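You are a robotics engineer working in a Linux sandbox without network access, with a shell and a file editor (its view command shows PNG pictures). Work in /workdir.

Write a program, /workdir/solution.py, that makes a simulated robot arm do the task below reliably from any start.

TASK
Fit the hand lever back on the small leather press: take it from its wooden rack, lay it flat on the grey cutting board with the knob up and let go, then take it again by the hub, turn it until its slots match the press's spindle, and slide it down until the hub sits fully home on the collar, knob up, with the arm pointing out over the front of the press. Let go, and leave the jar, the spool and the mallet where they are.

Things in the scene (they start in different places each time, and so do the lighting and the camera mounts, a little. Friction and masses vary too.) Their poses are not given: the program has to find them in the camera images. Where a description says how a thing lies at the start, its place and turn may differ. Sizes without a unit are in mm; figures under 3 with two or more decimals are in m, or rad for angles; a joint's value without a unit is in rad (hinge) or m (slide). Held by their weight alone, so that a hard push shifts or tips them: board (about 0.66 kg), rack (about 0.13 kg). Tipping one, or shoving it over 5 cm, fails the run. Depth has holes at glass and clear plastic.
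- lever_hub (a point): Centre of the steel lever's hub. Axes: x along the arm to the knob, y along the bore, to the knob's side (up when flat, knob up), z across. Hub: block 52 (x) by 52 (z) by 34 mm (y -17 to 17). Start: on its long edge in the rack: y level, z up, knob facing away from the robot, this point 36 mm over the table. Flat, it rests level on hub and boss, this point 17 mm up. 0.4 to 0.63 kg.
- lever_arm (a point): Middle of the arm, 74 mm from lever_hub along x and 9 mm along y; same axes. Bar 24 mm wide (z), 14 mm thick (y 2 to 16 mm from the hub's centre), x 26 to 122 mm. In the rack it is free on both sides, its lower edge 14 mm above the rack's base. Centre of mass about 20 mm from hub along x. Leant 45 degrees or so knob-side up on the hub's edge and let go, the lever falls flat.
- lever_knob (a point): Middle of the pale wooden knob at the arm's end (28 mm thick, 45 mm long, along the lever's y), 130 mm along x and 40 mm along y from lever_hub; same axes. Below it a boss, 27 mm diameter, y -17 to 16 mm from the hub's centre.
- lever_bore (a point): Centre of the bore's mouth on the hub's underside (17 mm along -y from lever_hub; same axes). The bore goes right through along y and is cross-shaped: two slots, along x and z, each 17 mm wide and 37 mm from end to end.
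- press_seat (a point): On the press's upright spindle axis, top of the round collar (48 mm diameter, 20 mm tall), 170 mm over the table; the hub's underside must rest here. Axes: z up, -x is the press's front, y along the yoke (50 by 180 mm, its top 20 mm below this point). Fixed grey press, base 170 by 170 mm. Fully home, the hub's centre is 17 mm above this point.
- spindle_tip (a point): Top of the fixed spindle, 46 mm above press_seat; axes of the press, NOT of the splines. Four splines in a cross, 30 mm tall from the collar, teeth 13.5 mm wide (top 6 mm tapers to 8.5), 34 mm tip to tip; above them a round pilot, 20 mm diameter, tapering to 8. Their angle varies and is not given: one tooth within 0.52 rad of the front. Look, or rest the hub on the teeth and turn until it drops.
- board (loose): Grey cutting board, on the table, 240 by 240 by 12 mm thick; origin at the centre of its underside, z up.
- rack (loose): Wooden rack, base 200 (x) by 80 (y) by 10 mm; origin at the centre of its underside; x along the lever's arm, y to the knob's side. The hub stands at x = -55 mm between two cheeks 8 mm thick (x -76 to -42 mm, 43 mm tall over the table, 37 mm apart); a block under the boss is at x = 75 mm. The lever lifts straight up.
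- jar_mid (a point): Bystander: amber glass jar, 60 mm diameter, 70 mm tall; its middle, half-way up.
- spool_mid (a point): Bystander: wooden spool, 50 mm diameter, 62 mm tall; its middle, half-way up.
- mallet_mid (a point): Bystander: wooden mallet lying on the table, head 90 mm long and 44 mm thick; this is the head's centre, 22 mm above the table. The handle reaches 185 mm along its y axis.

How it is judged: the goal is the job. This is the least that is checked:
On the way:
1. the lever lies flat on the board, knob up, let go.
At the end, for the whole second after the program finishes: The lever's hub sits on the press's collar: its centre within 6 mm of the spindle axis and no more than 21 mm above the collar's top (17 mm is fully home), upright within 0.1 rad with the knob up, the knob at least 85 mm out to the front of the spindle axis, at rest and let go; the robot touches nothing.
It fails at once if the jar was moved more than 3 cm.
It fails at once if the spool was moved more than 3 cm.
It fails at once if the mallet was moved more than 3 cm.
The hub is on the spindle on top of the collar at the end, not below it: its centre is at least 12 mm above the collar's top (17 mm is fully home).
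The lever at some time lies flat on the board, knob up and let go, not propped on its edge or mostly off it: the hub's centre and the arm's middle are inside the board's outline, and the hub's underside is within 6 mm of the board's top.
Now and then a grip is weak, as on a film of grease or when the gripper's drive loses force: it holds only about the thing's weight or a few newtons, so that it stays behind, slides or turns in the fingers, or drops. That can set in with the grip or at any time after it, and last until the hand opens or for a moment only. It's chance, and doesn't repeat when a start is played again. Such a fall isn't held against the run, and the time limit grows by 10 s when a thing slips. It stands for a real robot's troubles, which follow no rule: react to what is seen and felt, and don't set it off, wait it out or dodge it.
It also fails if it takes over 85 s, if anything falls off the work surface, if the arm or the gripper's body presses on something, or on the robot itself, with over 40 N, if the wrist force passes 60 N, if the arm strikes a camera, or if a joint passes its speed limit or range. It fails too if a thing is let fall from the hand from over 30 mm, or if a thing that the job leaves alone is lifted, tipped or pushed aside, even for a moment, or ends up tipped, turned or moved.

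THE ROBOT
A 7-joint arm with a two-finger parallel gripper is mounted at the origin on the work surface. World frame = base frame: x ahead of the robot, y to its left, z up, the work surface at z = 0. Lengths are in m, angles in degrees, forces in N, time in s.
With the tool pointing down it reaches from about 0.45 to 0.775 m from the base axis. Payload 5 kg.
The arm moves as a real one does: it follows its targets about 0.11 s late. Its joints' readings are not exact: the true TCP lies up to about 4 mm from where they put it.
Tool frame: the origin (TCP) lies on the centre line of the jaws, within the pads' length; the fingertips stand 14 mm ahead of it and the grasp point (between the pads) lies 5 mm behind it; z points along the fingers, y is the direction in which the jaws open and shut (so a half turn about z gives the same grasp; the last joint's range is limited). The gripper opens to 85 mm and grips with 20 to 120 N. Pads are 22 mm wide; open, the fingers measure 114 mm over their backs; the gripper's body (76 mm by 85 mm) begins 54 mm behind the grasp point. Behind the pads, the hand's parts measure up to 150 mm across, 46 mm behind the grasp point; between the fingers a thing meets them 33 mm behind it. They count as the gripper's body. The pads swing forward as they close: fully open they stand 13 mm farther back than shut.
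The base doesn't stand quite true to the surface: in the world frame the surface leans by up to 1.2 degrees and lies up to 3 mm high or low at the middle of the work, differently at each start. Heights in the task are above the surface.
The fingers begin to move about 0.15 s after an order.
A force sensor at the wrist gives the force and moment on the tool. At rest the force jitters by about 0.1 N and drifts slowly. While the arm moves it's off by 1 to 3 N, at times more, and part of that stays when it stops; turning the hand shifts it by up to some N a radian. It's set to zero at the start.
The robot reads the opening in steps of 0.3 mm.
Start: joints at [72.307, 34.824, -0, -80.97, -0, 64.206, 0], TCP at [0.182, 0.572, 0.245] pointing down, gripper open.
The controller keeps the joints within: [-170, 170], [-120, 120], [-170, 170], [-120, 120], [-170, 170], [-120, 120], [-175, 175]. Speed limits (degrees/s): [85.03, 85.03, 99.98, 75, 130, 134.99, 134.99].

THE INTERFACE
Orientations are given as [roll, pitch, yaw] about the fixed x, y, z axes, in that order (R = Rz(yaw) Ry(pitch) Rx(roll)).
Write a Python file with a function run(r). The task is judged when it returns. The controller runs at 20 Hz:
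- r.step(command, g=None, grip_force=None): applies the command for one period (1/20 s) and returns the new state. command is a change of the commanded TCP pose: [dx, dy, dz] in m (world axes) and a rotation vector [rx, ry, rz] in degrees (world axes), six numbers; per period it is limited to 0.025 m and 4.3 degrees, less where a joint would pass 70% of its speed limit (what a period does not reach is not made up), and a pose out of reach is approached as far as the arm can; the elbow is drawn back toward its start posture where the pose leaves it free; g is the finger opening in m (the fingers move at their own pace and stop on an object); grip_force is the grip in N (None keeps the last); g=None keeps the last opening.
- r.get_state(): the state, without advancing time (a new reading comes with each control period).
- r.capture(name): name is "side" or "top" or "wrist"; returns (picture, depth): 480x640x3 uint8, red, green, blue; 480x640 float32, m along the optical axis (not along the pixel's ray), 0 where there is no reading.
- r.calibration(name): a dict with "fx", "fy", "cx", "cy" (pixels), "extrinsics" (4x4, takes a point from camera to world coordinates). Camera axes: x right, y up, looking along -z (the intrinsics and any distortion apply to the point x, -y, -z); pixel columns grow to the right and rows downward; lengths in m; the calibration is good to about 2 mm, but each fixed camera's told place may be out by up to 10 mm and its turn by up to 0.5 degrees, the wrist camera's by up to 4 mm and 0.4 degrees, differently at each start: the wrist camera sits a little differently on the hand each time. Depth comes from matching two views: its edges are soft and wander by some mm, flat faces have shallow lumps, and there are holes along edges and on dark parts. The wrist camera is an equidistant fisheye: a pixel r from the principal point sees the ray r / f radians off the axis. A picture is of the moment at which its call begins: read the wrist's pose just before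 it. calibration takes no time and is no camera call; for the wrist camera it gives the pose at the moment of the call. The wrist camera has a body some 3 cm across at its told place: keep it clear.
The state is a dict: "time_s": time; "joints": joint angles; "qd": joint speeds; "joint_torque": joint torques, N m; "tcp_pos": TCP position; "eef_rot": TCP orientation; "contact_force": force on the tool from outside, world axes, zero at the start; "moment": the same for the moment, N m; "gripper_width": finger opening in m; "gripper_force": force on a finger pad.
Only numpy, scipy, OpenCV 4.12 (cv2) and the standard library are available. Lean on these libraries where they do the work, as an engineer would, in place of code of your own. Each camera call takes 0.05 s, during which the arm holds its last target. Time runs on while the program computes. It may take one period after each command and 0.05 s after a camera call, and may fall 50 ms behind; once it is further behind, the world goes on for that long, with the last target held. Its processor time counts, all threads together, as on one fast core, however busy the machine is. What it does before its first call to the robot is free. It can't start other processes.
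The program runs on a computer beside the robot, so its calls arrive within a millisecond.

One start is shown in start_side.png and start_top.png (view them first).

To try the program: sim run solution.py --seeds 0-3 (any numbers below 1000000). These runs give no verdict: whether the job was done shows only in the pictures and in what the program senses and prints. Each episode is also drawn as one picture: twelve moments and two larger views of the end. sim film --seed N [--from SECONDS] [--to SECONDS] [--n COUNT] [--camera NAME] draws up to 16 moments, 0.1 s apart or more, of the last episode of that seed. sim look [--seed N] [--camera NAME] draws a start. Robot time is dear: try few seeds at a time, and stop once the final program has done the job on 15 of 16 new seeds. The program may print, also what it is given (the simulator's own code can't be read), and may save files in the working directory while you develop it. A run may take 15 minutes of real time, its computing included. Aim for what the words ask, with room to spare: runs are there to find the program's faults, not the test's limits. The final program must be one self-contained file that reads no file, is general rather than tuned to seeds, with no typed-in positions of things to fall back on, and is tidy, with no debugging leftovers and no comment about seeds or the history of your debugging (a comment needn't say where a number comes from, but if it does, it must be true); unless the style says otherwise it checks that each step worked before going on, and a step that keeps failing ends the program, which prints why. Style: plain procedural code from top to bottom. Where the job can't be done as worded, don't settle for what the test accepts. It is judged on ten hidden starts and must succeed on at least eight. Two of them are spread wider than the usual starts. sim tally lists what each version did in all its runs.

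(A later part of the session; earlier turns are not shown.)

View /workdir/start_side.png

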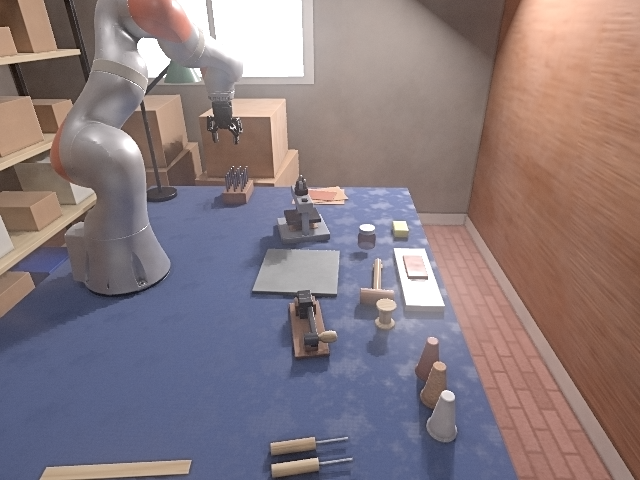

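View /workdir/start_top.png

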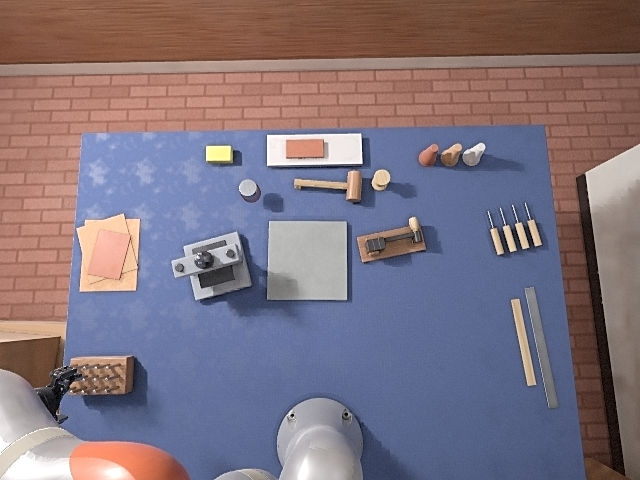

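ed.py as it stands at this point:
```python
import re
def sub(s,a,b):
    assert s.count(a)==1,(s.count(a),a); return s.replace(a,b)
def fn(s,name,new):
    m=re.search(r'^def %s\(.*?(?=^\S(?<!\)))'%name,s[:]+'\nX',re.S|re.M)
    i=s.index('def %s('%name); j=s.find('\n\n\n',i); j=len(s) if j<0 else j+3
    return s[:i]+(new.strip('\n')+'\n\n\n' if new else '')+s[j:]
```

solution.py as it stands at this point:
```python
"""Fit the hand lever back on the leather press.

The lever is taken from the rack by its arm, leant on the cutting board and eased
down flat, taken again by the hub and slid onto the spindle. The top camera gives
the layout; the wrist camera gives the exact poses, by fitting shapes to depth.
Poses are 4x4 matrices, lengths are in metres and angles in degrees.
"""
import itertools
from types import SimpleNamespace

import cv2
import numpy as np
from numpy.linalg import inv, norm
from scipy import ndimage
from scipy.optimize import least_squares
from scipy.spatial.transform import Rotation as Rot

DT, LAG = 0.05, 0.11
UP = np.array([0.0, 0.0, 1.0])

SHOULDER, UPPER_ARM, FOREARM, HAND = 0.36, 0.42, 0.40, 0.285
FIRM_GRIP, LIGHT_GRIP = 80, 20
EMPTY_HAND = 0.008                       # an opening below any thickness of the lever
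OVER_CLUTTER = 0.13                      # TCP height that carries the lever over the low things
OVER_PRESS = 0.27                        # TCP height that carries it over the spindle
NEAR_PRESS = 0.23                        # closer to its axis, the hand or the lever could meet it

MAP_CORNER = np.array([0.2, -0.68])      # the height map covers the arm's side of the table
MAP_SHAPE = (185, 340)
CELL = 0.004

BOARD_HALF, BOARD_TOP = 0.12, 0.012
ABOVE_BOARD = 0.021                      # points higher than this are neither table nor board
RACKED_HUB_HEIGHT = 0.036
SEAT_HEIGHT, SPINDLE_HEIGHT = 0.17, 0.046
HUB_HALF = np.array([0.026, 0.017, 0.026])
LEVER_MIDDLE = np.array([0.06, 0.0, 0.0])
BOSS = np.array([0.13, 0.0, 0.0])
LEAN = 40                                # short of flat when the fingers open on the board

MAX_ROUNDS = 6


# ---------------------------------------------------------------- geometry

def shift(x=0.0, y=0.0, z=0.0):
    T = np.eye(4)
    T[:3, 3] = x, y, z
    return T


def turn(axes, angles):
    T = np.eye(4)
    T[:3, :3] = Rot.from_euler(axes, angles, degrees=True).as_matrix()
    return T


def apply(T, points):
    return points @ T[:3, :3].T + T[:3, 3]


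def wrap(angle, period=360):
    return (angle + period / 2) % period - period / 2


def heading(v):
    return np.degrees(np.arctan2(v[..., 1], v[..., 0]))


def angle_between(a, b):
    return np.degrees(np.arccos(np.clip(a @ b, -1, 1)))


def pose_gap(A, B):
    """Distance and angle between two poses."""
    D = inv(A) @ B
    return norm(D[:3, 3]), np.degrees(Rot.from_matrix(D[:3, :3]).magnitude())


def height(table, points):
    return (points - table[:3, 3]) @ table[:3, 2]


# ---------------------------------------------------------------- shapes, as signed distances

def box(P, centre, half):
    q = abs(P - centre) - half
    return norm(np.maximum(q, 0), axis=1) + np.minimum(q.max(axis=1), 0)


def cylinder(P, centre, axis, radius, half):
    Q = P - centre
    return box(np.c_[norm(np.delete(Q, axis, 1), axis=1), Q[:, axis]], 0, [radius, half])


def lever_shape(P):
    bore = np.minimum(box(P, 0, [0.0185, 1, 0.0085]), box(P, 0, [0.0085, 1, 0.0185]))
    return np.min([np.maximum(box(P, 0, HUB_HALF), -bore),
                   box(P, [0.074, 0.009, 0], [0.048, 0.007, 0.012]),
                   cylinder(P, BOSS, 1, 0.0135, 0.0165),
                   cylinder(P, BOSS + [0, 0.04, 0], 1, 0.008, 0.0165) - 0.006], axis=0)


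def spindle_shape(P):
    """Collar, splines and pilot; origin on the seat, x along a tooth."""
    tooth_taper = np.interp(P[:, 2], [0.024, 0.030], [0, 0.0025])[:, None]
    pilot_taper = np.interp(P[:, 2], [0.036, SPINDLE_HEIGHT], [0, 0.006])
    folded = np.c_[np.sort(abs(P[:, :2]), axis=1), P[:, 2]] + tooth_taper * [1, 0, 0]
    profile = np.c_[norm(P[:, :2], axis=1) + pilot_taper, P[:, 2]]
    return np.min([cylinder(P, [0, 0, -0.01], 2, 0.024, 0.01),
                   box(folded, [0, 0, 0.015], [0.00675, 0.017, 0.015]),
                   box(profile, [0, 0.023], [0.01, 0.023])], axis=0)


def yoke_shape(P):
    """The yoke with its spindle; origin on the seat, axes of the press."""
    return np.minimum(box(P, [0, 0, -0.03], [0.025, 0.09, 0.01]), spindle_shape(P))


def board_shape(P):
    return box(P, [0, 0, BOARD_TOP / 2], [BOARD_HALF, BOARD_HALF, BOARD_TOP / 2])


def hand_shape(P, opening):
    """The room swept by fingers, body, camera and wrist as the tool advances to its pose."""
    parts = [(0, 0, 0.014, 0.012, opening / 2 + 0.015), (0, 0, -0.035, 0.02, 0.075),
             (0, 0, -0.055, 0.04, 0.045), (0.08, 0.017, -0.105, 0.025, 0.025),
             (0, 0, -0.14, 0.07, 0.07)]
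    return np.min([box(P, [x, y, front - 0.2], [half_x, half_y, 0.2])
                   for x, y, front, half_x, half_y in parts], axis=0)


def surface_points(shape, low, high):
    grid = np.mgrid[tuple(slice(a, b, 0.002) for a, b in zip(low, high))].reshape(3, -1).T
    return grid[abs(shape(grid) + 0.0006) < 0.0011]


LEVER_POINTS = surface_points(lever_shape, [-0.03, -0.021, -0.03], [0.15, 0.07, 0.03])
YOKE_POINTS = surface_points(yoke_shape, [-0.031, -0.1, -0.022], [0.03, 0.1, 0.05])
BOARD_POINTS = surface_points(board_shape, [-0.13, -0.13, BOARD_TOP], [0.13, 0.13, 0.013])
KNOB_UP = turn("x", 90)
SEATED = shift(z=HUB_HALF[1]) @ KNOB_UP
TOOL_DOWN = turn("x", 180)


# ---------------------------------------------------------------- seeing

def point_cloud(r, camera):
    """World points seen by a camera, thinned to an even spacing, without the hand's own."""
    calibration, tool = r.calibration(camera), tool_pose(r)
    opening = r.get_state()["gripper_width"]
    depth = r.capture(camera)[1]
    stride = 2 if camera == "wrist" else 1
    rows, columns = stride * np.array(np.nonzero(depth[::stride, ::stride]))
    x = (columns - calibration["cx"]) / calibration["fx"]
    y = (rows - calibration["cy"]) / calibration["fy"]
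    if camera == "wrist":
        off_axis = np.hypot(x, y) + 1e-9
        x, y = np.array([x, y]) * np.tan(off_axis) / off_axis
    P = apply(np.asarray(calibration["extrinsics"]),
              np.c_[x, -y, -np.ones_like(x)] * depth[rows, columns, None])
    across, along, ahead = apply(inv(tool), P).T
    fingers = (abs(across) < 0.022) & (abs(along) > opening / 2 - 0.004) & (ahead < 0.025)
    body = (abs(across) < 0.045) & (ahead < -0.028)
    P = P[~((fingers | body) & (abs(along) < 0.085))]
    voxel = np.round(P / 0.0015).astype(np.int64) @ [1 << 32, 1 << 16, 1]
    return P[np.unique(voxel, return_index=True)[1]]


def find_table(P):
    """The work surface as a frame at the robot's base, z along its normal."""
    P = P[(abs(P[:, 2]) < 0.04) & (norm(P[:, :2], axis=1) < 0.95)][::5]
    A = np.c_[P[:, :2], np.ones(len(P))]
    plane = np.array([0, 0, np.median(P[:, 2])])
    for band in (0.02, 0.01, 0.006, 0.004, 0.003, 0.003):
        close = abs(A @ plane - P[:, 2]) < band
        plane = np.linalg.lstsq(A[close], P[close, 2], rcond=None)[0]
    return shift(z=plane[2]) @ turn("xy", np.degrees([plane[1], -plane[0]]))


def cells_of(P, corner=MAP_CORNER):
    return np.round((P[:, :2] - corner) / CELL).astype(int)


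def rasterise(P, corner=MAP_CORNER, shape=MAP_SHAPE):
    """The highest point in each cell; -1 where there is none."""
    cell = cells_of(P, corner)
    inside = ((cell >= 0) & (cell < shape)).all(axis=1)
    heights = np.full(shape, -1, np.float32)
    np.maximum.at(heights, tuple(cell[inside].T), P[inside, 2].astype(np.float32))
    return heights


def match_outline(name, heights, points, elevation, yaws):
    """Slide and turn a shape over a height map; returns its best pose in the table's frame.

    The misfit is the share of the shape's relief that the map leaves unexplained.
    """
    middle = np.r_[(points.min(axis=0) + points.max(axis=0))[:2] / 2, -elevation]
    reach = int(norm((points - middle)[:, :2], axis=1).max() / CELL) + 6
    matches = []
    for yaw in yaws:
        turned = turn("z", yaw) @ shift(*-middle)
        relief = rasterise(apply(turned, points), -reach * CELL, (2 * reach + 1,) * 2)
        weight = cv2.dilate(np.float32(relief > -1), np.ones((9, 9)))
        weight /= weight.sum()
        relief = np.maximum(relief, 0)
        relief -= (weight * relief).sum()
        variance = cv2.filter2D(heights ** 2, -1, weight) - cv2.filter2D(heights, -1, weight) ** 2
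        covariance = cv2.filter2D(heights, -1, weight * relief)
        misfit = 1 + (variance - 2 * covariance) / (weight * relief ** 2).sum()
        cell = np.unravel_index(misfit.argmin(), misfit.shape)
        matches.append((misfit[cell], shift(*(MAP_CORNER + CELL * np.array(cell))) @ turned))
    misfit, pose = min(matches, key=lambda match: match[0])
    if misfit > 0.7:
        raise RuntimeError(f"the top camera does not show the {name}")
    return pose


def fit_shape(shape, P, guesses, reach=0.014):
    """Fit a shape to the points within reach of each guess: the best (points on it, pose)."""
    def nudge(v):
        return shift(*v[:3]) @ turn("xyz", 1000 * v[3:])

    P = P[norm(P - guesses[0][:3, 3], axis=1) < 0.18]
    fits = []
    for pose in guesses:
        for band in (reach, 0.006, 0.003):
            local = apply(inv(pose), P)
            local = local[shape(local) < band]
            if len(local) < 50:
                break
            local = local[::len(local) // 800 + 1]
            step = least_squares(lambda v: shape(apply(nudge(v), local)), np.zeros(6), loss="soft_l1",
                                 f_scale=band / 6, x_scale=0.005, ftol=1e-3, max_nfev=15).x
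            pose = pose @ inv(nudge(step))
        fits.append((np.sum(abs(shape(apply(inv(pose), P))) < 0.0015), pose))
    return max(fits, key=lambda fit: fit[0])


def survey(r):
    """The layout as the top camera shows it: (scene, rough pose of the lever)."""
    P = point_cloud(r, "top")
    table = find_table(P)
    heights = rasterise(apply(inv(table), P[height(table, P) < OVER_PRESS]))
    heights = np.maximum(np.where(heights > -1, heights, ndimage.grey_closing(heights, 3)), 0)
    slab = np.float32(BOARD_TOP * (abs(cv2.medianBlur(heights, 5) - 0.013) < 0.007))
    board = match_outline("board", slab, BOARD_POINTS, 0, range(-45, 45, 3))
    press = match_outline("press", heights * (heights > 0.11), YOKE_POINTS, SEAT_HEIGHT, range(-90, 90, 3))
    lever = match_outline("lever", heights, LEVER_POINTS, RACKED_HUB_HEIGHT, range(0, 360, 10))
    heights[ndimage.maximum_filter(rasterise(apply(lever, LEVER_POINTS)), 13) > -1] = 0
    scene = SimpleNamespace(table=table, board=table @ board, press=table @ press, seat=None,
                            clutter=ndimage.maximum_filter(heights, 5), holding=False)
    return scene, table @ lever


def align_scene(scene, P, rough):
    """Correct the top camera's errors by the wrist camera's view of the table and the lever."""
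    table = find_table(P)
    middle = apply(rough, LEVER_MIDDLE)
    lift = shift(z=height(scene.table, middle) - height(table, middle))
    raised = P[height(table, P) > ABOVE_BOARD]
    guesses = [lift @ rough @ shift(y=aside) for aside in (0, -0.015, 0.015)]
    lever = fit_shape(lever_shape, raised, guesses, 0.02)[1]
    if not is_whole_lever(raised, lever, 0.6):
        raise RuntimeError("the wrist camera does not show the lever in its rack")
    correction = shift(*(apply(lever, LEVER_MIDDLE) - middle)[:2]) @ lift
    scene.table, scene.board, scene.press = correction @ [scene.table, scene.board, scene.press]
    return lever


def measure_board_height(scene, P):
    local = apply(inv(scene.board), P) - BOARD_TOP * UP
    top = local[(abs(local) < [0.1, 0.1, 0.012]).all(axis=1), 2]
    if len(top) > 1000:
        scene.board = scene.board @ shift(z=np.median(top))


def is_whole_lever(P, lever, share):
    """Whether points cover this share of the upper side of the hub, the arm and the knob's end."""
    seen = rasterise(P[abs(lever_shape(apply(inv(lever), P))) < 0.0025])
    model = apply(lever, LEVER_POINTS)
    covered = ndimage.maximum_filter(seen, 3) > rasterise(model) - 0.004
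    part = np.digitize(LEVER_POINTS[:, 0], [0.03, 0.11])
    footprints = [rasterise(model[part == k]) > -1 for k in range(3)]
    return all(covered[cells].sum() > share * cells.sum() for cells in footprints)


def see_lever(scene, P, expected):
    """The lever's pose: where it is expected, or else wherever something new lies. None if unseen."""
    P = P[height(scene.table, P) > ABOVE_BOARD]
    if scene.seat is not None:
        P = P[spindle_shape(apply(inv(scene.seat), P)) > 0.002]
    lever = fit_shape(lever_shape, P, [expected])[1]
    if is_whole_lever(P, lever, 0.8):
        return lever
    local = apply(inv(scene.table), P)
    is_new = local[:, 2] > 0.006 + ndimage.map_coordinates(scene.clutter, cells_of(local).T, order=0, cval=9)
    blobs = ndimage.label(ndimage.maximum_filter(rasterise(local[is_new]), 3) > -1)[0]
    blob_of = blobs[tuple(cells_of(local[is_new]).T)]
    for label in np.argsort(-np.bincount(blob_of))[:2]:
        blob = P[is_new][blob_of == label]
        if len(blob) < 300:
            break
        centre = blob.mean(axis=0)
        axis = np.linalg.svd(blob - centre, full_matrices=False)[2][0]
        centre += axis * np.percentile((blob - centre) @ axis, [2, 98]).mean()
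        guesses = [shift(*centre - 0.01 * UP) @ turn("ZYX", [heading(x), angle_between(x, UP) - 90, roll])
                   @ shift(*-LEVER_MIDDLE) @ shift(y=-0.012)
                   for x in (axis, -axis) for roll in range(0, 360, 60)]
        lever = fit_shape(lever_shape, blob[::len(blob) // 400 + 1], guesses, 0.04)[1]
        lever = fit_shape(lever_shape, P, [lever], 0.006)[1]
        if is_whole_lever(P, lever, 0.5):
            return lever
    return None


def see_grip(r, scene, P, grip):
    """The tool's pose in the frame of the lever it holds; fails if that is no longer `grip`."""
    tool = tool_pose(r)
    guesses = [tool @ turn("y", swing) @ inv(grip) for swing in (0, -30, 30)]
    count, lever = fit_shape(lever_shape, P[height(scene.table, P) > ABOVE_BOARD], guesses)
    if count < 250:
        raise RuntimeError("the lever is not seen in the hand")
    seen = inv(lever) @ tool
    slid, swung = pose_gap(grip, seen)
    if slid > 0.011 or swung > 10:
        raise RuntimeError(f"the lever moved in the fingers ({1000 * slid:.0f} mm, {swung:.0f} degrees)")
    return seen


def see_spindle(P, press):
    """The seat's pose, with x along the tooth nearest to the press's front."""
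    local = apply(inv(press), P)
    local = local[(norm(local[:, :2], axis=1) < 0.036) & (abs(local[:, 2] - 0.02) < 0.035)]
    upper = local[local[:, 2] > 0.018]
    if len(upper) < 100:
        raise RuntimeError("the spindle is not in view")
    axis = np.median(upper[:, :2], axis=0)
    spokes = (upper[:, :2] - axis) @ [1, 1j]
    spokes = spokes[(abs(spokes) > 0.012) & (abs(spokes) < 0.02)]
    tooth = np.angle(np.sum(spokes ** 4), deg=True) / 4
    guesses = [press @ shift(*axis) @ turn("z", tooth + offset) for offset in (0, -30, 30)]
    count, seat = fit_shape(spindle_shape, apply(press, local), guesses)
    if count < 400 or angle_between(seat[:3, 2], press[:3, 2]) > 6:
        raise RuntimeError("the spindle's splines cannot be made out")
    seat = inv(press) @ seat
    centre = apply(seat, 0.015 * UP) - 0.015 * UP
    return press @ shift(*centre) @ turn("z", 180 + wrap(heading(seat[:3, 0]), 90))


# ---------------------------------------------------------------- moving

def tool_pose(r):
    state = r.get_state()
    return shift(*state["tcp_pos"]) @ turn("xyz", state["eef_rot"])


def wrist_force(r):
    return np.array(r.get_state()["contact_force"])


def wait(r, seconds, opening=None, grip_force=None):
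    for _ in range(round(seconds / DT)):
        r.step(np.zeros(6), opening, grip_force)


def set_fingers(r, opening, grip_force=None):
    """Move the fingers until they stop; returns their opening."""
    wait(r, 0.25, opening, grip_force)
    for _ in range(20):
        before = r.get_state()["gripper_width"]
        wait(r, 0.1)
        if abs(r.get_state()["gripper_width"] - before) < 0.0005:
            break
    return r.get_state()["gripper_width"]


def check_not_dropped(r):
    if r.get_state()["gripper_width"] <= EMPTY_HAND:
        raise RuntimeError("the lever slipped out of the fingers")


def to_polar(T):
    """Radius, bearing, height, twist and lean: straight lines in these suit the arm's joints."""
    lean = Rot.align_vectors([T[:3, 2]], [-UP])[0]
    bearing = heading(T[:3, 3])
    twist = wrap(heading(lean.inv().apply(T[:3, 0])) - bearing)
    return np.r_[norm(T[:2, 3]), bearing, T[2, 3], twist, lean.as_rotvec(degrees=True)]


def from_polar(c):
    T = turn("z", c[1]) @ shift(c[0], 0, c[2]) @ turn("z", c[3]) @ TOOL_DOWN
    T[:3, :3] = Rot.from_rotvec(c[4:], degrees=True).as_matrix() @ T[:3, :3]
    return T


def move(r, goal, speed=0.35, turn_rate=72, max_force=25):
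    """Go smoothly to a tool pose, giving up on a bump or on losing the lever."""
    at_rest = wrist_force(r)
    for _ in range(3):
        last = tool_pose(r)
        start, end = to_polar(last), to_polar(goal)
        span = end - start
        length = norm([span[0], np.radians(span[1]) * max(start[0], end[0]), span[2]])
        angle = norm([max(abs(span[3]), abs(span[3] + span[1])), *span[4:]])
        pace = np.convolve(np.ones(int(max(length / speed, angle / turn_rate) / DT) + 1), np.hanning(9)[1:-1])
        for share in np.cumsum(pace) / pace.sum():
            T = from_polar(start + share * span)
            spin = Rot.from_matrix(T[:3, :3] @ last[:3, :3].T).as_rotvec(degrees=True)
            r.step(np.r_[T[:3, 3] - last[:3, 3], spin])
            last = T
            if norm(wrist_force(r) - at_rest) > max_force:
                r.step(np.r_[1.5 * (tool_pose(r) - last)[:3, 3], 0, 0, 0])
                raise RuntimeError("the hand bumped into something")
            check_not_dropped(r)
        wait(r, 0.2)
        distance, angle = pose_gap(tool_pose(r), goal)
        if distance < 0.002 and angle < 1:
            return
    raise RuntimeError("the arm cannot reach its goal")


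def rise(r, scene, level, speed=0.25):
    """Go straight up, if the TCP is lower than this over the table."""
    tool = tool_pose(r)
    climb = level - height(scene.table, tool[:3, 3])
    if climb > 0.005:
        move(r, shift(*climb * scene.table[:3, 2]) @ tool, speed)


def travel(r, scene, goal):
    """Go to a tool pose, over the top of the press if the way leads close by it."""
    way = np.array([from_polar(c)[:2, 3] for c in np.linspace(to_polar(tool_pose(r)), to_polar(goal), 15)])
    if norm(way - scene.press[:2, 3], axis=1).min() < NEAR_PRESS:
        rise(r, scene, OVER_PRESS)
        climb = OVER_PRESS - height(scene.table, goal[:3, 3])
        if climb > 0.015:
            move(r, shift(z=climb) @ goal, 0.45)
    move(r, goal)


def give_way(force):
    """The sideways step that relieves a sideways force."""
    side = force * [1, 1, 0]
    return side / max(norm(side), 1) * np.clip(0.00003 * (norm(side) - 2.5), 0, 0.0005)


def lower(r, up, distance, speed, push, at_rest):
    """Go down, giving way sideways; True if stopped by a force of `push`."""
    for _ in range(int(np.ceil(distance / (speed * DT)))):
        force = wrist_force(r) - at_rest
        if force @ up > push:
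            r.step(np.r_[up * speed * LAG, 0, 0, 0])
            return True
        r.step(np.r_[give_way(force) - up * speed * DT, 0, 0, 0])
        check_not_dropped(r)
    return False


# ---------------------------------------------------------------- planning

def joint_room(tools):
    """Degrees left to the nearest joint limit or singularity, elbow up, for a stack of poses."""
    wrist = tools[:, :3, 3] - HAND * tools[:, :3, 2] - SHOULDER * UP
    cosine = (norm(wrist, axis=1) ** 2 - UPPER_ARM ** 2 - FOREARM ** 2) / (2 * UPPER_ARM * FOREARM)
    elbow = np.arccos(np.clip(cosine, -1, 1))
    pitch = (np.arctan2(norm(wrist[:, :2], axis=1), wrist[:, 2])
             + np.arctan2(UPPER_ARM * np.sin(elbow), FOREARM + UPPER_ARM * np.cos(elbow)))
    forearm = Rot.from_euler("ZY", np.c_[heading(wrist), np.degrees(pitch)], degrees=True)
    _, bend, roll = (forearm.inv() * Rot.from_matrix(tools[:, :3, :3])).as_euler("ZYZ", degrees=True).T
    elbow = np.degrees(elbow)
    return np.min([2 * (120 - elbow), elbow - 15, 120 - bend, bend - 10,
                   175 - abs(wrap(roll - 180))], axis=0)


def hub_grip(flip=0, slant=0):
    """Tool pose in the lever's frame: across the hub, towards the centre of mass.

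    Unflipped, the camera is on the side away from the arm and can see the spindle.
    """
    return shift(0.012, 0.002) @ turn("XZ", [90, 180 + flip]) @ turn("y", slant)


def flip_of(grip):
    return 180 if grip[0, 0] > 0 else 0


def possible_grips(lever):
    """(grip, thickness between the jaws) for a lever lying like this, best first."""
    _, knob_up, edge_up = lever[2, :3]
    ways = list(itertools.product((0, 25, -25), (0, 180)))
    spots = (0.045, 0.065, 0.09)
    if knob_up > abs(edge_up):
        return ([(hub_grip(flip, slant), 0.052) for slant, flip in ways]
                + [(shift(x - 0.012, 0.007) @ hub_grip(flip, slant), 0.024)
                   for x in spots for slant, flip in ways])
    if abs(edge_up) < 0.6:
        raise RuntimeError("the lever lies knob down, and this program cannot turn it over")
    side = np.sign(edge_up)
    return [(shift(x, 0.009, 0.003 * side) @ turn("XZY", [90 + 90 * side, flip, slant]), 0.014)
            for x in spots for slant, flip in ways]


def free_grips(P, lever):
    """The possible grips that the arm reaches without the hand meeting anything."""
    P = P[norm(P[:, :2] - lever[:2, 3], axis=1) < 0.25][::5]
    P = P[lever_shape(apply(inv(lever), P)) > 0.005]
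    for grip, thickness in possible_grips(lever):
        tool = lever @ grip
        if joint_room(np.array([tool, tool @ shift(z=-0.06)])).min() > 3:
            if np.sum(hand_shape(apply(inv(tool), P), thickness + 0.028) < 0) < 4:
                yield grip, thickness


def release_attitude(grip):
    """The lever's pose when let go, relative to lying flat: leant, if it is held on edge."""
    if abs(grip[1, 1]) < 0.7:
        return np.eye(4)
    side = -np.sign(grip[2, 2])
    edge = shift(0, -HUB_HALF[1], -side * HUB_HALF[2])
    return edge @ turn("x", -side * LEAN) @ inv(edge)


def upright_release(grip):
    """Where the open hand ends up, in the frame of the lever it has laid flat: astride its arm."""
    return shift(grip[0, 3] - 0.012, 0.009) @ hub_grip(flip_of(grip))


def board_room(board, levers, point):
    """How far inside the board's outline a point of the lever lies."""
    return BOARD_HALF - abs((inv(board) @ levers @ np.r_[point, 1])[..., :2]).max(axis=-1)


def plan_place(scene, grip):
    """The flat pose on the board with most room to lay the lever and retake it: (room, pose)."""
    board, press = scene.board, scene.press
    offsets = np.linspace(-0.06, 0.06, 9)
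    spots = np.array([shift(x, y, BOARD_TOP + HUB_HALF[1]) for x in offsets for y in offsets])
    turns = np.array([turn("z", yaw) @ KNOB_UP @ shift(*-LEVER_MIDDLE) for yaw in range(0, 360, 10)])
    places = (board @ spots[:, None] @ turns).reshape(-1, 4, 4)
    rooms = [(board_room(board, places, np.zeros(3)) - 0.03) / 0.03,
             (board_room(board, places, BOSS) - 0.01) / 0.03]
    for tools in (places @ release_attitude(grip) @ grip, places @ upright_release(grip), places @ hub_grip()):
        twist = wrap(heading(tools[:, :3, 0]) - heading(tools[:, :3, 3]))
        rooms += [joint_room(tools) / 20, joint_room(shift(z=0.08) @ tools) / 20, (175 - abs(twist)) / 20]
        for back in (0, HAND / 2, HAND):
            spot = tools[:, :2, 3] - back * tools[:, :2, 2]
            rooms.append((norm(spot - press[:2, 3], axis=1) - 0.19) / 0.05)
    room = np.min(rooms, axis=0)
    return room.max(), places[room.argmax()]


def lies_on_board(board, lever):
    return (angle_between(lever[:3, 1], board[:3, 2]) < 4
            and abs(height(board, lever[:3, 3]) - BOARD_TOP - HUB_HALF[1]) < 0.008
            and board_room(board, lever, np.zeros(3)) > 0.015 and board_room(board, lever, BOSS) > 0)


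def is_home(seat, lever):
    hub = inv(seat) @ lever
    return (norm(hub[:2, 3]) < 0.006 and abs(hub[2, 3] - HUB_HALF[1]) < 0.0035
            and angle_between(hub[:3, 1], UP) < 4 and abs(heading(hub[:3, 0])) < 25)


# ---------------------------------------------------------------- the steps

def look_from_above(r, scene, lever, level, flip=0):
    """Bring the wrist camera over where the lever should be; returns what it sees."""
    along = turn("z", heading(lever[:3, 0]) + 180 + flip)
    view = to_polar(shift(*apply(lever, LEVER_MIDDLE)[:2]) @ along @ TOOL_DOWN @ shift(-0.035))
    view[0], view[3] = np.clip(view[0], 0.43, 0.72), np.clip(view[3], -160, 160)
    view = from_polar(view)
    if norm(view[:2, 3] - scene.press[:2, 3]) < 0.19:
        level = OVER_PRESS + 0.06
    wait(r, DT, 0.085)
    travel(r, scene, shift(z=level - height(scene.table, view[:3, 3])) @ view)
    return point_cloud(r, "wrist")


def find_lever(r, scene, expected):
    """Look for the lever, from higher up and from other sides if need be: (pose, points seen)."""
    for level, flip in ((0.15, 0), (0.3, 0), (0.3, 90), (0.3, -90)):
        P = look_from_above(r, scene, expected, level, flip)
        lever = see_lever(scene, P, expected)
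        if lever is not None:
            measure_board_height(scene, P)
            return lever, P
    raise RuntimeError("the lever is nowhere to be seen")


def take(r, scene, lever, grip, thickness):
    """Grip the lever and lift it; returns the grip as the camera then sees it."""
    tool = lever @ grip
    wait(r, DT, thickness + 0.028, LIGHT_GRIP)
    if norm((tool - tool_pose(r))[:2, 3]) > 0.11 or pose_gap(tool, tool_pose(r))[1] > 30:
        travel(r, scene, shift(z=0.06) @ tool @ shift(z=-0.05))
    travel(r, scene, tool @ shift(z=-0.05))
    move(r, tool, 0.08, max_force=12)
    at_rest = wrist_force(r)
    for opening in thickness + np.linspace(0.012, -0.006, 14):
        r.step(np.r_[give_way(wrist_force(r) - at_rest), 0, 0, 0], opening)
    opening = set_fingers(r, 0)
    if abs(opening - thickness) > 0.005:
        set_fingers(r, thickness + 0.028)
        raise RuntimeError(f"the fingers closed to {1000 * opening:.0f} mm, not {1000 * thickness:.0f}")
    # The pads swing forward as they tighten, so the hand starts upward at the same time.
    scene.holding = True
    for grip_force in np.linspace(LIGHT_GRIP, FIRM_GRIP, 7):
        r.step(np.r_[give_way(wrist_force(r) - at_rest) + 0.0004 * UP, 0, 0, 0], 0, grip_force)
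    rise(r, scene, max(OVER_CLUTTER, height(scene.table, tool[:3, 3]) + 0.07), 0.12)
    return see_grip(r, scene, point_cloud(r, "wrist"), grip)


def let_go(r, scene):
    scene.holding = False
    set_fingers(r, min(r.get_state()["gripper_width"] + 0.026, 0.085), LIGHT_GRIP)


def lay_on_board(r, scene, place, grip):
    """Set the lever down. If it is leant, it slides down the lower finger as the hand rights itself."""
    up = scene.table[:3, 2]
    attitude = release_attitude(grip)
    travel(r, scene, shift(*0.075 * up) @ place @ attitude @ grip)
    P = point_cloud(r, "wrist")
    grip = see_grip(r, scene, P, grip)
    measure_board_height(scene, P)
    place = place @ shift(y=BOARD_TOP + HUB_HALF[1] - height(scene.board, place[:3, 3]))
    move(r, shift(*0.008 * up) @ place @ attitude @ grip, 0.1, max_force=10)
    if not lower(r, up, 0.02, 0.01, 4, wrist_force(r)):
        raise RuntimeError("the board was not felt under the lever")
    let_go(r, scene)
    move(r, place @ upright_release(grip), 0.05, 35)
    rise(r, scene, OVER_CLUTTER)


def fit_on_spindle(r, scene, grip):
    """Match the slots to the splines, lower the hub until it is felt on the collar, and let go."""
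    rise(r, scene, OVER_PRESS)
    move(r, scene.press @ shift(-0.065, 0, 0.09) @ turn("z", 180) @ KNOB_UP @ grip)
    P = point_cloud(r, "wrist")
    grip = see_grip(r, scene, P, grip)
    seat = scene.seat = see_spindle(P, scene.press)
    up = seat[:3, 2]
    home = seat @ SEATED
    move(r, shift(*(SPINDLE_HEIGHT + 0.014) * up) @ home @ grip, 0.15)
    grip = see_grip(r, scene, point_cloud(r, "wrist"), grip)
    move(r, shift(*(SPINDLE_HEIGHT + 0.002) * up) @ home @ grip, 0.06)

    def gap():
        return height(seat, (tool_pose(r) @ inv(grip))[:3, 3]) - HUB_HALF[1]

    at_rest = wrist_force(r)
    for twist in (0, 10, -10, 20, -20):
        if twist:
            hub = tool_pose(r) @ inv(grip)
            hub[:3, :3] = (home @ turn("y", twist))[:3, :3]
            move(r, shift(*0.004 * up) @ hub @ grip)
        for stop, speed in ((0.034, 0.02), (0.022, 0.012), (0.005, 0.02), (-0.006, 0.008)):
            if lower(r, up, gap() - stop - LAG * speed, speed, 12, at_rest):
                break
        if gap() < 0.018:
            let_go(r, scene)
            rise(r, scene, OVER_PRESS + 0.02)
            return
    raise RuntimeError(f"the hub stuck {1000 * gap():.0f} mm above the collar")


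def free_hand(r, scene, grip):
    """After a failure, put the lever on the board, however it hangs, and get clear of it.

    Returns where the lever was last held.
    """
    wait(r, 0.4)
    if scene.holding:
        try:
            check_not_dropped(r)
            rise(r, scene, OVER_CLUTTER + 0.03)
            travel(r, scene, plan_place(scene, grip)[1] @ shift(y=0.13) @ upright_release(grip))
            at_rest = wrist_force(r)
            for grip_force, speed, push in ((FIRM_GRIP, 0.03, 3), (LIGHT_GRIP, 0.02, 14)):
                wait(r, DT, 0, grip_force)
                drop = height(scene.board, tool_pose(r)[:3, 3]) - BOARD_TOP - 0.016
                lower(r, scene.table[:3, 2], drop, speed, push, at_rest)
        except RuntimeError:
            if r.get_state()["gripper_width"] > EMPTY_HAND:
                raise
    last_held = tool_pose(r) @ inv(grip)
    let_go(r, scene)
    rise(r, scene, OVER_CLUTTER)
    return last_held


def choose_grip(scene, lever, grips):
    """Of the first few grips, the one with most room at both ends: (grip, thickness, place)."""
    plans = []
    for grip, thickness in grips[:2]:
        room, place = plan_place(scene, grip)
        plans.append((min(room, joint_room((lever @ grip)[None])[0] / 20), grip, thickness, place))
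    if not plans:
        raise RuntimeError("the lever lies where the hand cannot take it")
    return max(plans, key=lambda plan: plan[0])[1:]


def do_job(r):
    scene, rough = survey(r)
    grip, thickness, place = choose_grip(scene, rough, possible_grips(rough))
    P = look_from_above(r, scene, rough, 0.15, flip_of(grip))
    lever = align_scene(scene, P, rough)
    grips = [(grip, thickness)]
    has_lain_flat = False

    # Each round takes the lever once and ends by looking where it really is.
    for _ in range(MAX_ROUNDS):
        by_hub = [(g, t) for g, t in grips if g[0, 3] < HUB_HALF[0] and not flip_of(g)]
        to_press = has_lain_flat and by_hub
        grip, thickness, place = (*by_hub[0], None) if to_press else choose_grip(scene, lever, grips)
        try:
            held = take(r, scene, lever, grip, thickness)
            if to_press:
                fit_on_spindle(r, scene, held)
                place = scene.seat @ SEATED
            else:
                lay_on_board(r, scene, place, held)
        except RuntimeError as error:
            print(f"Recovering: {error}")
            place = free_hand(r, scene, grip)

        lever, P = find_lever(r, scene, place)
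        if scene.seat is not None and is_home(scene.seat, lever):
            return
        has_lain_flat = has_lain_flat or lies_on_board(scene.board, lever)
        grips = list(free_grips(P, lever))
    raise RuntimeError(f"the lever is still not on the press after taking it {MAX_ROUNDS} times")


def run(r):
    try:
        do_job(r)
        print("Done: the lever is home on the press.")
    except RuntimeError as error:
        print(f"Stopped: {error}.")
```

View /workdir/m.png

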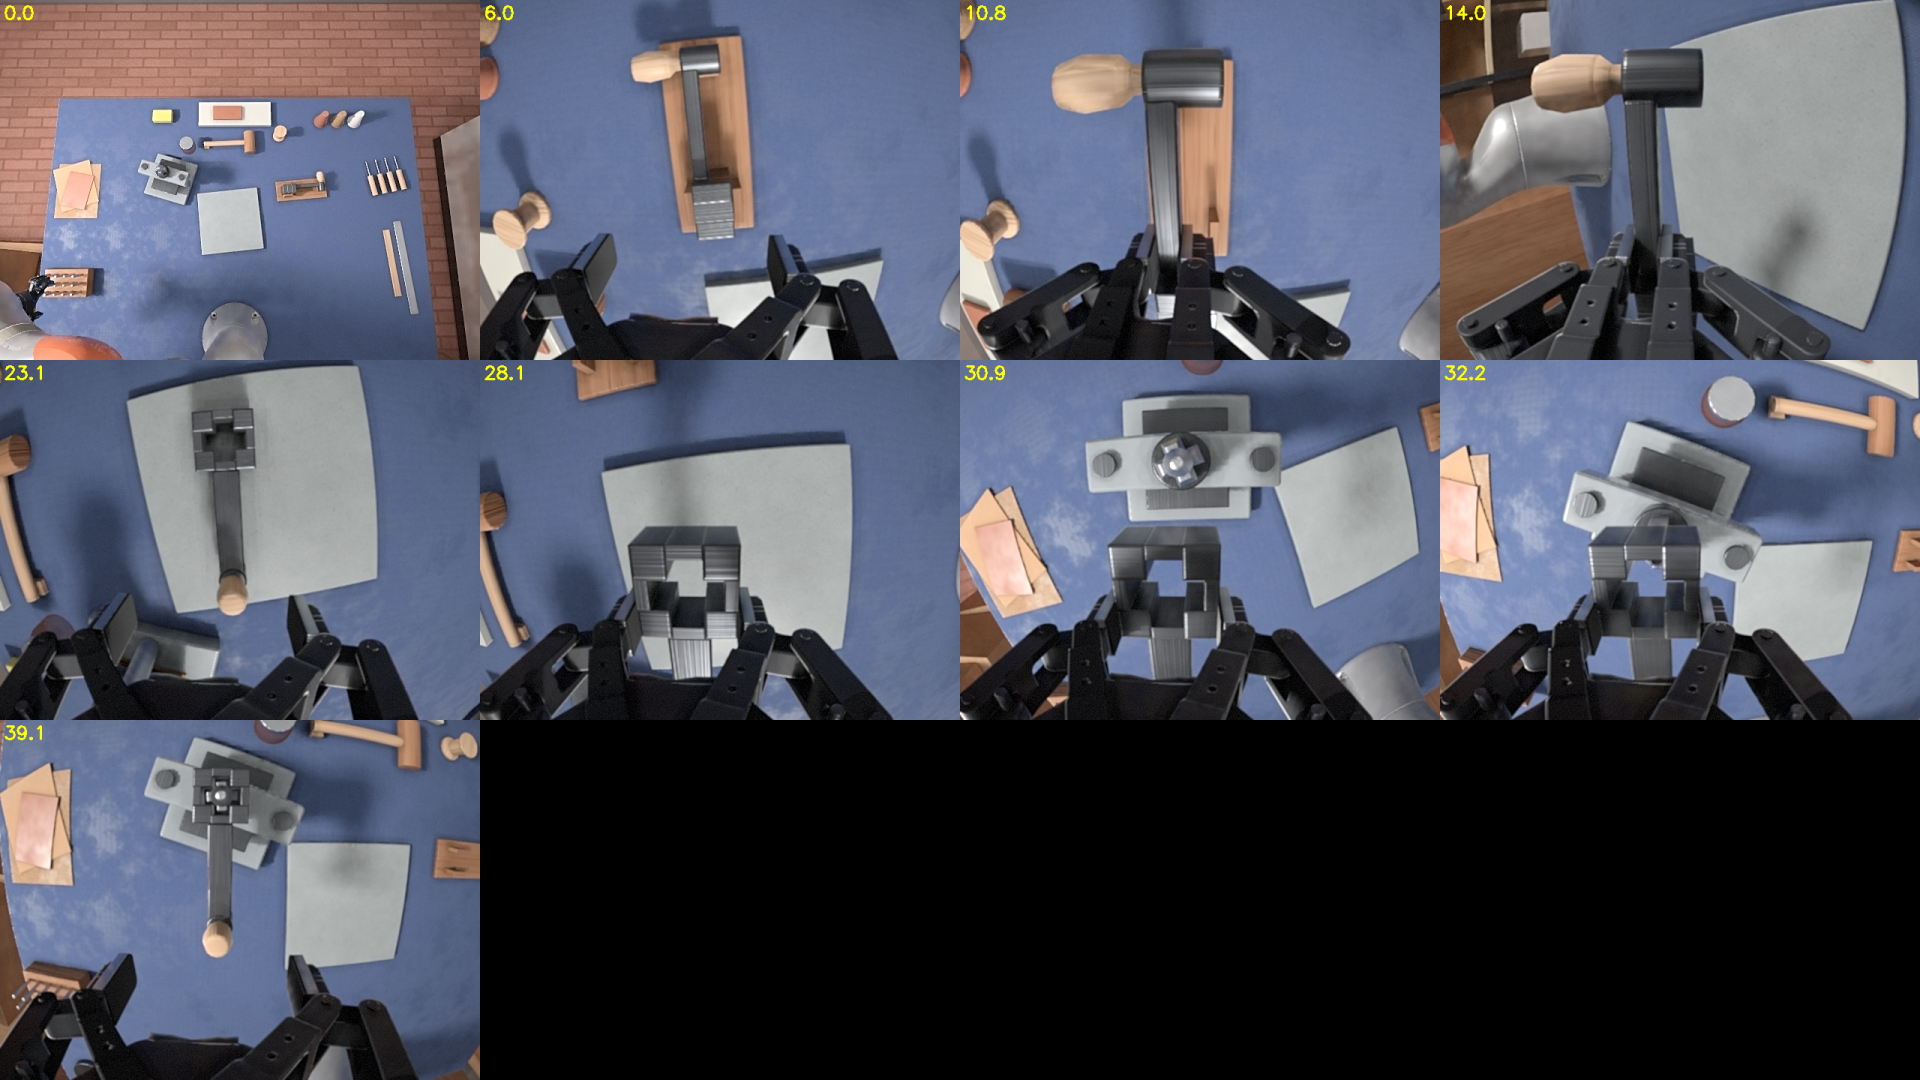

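```bash
cd /workdir; cat > e2.py <<'E'
from ed import *
s=open('solution.py').read()
s=sub(s,'''    # The pads swing forward as they tighten, so the hand starts upward at the same time.
    scene.holding = True
    for grip_force in np.linspace(LIGHT_GRIP, FIRM_GRIP, 7):
        r.step(np.r_[give_way(wrist_force(r) - at_rest) + 0.0004 * UP, 0, 0, 0], 0, grip_force)
''','''    scene.holding = True
    # The pads swing forward as they tighten, so the hand has to give way upward.
    for grip_force in np.linspace(LIGHT_GRIP, FIRM_GRIP, 8):
        r.step(np.r_[give_way(wrist_force(r) - at_rest), 0, 0, 0], 0, grip_force)
    wait(r, 0.1)
''')
s=fn(s,'give_way','''
def give_way(force):
    """One period's step to relieve a force on the hand."""
    return force / max(norm(force), 1) * np.clip(0.00002 * (norm(force) - 2.5), 0, 0.0005)
''')
s=sub(s,'give_way(force) - up','give_way(force - (force @ up) * up) - up')
s=sub(s,'turn_rate=72, max_force=25):','turn_rate=72, max_force=25, spread=0.0):')
s=sub(s,'''    """Go smoothly to a tool pose, giving up on a bump or on losing the lever."""
    at_rest = wrist_force(r)
''','''    """Go smoothly to a tool pose, opening by `spread`; fails on a bump or on losing the lever."""
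    at_rest, opening = wrist_force(r), r.get_state()["gripper_width"]
''')
s=sub(s,'last[:3, 3], spin])','last[:3, 3], spin], opening + share * spread if spread else None)')
s=sub(s,'upright_release(grip), 0.05, 35)','upright_release(grip), 0.05, 35, spread=0.02)')
s=sub(s,'''    heights[ndimage.maximum_filter(rasterise(apply(lever''','''    open_space = CELL * ndimage.distance_transform_edt(cv2.medianBlur(heights, 3) < 0.025)
    heights[ndimage.maximum_filter(rasterise(apply(lever''')
s=sub(s,'clutter=ndimage.maximum_filter(heights, 5), holding=False)','clutter=ndimage.maximum_filter(heights, 5), open_space=open_space, holding=False)')
s=sub(s,'def match_outline(','''def read_map(scene, grid, P, outside):
    return ndimage.map_coordinates(grid, cells_of(apply(inv(scene.table), P)).T, order=0, cval=outside)


def match_outline(''')
s=sub(s,'ndimage.map_coordinates(scene.clutter, cells_of(local).T, order=0, cval=9)','read_map(scene, scene.clutter, P, np.inf)')
s=sub(s,'''             (board_room(board, places, BOSS) - 0.01) / 0.03]''','''             (board_room(board, places, BOSS) - 0.01) / 0.03,
             (read_map(scene, scene.open_space, places[:, :3] @ np.r_[BOSS, 1], 0) - 0.02) / 0.03]''')
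s=sub(s,'''        for back in (0, HAND''','''        for knuckle in ([0, -0.075, -0.05, 1], [0, 0.075, -0.05, 1]):
            rooms.append((read_map(scene, scene.open_space, tools[:, :3] @ knuckle, 0) - 0.025) / 0.03)
        for back in (0, HAND''')
open('solution.py','w').write(s)
E
python3 e2.py; cat solution.py wrap.py > dev.py && sim run dev.py --seeds 1-4
```

```text
seed 1: ran (40.1 s, 2.6 s of it while the program computed)
  peaks (forces smoothed over 0.04 s; joint_speed as a share of its limit): {'wrist_N': 10.8, 'joint_speed': 0.5}
  printed:
    1.4 choose_grip [45.0, 9.0, 3.0, 180.0, 0.0, 0.0] 0.014 [554.1, -103.4, 19.7, 90.5, -1.0, 134.0]
    4.6 align_scene [466.6, 283.4, 40.8, -2.5, -0.1, -101.0]
    4.6 choose_grip [45.0, 9.0, 3.0, 180.0, 0.0, 0.0] 0.014 [552.5, -120.0, 30.1, 90.5, -1.0, 134.0]
    9.6 see_grip [45.0, 5.1, 3.2, -178.9, 0.0, -1.2]
    14.1 see_grip [44.7, 5.5, 3.2, -178.7, 0.1, -1.6]
    19.5 lay_on_board None
    22.7 see_lever [545.4, -120.2, 32.7, 90.9, -0.2, 138.5]
    27.9 see_grip [12.2, 2.3, -3.3, -90.2, 0.1, 179.9]
    30.9 see_grip [12.2, 2.3, -3.5, -90.4, 0.0, 179.8]
    31.1 see_spindle [551.0, -389.4, 173.7, -0.5, -1.0, -173.6]
    32.2 see_grip [12.1, 2.3, -3.5, -90.5, -0.1, 180.0]
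    37.9 fit_on_spindle None
    38.8 see_lever [549.7, -389.4, 190.8, 90.6, -0.6, -173.9]
    Done: the lever is home on the press.
    log 36421721
seed 2: ran (40.83 s, 2.68 s of it while the program computed)
  peaks (forces smoothed over 0.04 s; joint_speed as a share of its limit): {'wrist_N': 18.66, 'joint_speed': 0.5}
  printed:
    1.5 choose_grip [45.0, 9.0, 3.0, 180.0, 0.0, 0.0] 0.014 [486.2, -12.6, 37.8, 89.4, -0.8, 103.0]
    6.2 align_scene [597.6, -152.8, 35.7, -1.8, 0.8, -98.1]
    6.2 choose_grip [45.0, 9.0, 3.0, 180.0, 0.0, 0.0] 0.014 [483.0, -15.9, 30.4, 89.6, -0.9, 93.0]
    11.2 see_grip [45.1, 8.7, 3.0, -178.7, 0.2, -0.4]
    14.7 see_grip [45.3, 8.5, 2.9, -178.7, 0.3, -0.1]
    20.2 lay_on_board None
    23.4 see_lever [474.3, -9.7, 30.1, 90.0, -0.2, 98.4]
    28.6 see_grip [12.5, 2.4, -0.4, -90.1, 0.2, -180.0]
    31.6 see_grip [12.5, 2.4, -0.3, -90.1, 0.1, 179.8]
    31.7 see_spindle [462.2, 316.1, 175.2, -1.0, 0.1, 161.0]
    32.8 see_grip [12.5, 2.4, -0.4, -89.8, 0.2, 179.9]
    38.6 fit_on_spindle None
    39.5 see_lever [461.5, 315.2, 192.3, 89.5, 0.6, 160.5]
    Done: the lever is home on the press.
    log 35328369
seed 3: ran (47.65 s, 3.5 s of it while the program computed)
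  peaks (forces smoothed over 0.04 s; joint_speed as a share of its limit): {'wrist_N': 16.6, 'joint_speed': 0.51}
  printed:
    1.5 choose_grip [45.0, 9.0, 3.0, 180.0, 0.0, 0.0] 0.014 [574.2, -90.8, 36.1, 89.3, 0.8, 138.0]
    4.6 align_scene [594.6, 274.5, 40.8, -0.3, 0.8, -103.4]
    4.6 choose_grip [45.0, 9.0, 3.0, 180.0, 0.0, 0.0] 0.014 [574.5, -85.6, 33.0, 89.3, 0.8, 138.0]
    9.6 see_grip [45.1, 8.4, 3.2, -178.8, 0.1, -0.3]
    14.1 see_grip [45.0, 8.3, 3.2, -178.6, 0.0, -0.6]
    19.7 lay_on_board None
    22.8 see_lever [566.6, -93.4, 30.8, 88.7, 1.2, 143.3]
    Recovering: the lever slipped out of the fingers
    28.7 free_hand [565.5, -93.4, 96.2, 88.7, 1.2, 143.3]
    30.3 see_lever [573.7, -84.1, 30.8, 89.3, 1.2, 145.1]
    35.6 see_grip [12.6, 2.5, -0.4, -90.4, 0.3, 179.9]
    38.4 see_grip [12.7, 2.5, -0.4, -90.3, 0.5, 179.9]
    38.5 see_spindle [536.9, -334.5, 169.4, -0.1, 1.1, 178.6]
    39.6 see_grip [12.5, 2.5, -0.5, -90.1, 0.2, 179.7]
    45.4 fit_on_spindle None
    46.3 see_lever [535.1, -333.5, 186.6, 89.5, 1.6, 178.6]
    Done: the lever is home on the press.
    log 34476216
seed 4: ran (40.83 s, 2.68 s of it while the program computed)
  peaks (forces smoothed over 0.04 s; joint_speed as a share of its limit): {'wrist_N': 14.11, 'joint_speed': 0.49}
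  printed:
    1.5 choose_grip [45.0, 9.0, 3.0, 180.0, 0.0, 0.0] 0.014 [479.5, 48.1, 24.9, 90.7, 0.4, 71.0]
    6.2 align_scene [576.8, -295.4, 40.0, -2.1, -0.4, -109.1]
    6.3 choose_grip [45.0, 9.0, 3.0, 180.0, 0.0, 0.0] 0.014 [473.3, 15.9, 33.7, 90.6, 0.5, 61.0]
    11.3 see_grip [44.7, 8.2, 3.2, -178.5, -0.2, -0.7]
    14.4 see_grip [44.9, 8.2, 3.3, -178.4, -0.1, -0.5]
    20.0 lay_on_board None
    23.2 see_lever [467.2, 18.7, 32.5, 90.6, 0.7, 68.2]
    28.5 see_grip [12.6, 2.4, -0.5, -90.3, 0.5, 179.7]
    31.7 see_grip [12.8, 2.5, -0.6, -90.3, 0.5, 179.7]
    31.8 see_spindle [553.3, 378.6, 171.4, 0.4, -0.7, 163.0]
    32.9 see_grip [12.6, 2.5, -0.6, -90.3, 0.5, 179.5]
    38.6 fit_on_spindle None
    39.5 see_lever [553.1, 379.4, 188.5, 90.4, -0.2, 163.0]
    Done: the lever is home on the press.
    log 35993304
seed 1 drawn, picture: /workdir/pics/film_19_1.png
seed 2 drawn, picture: /workdir/pics/film_19_2.png
seed 3 drawn, picture: /workdir/pics/film_19_3.png
seed 4 drawn, picture: /workdir/pics/film_19_4.png
4 run
```

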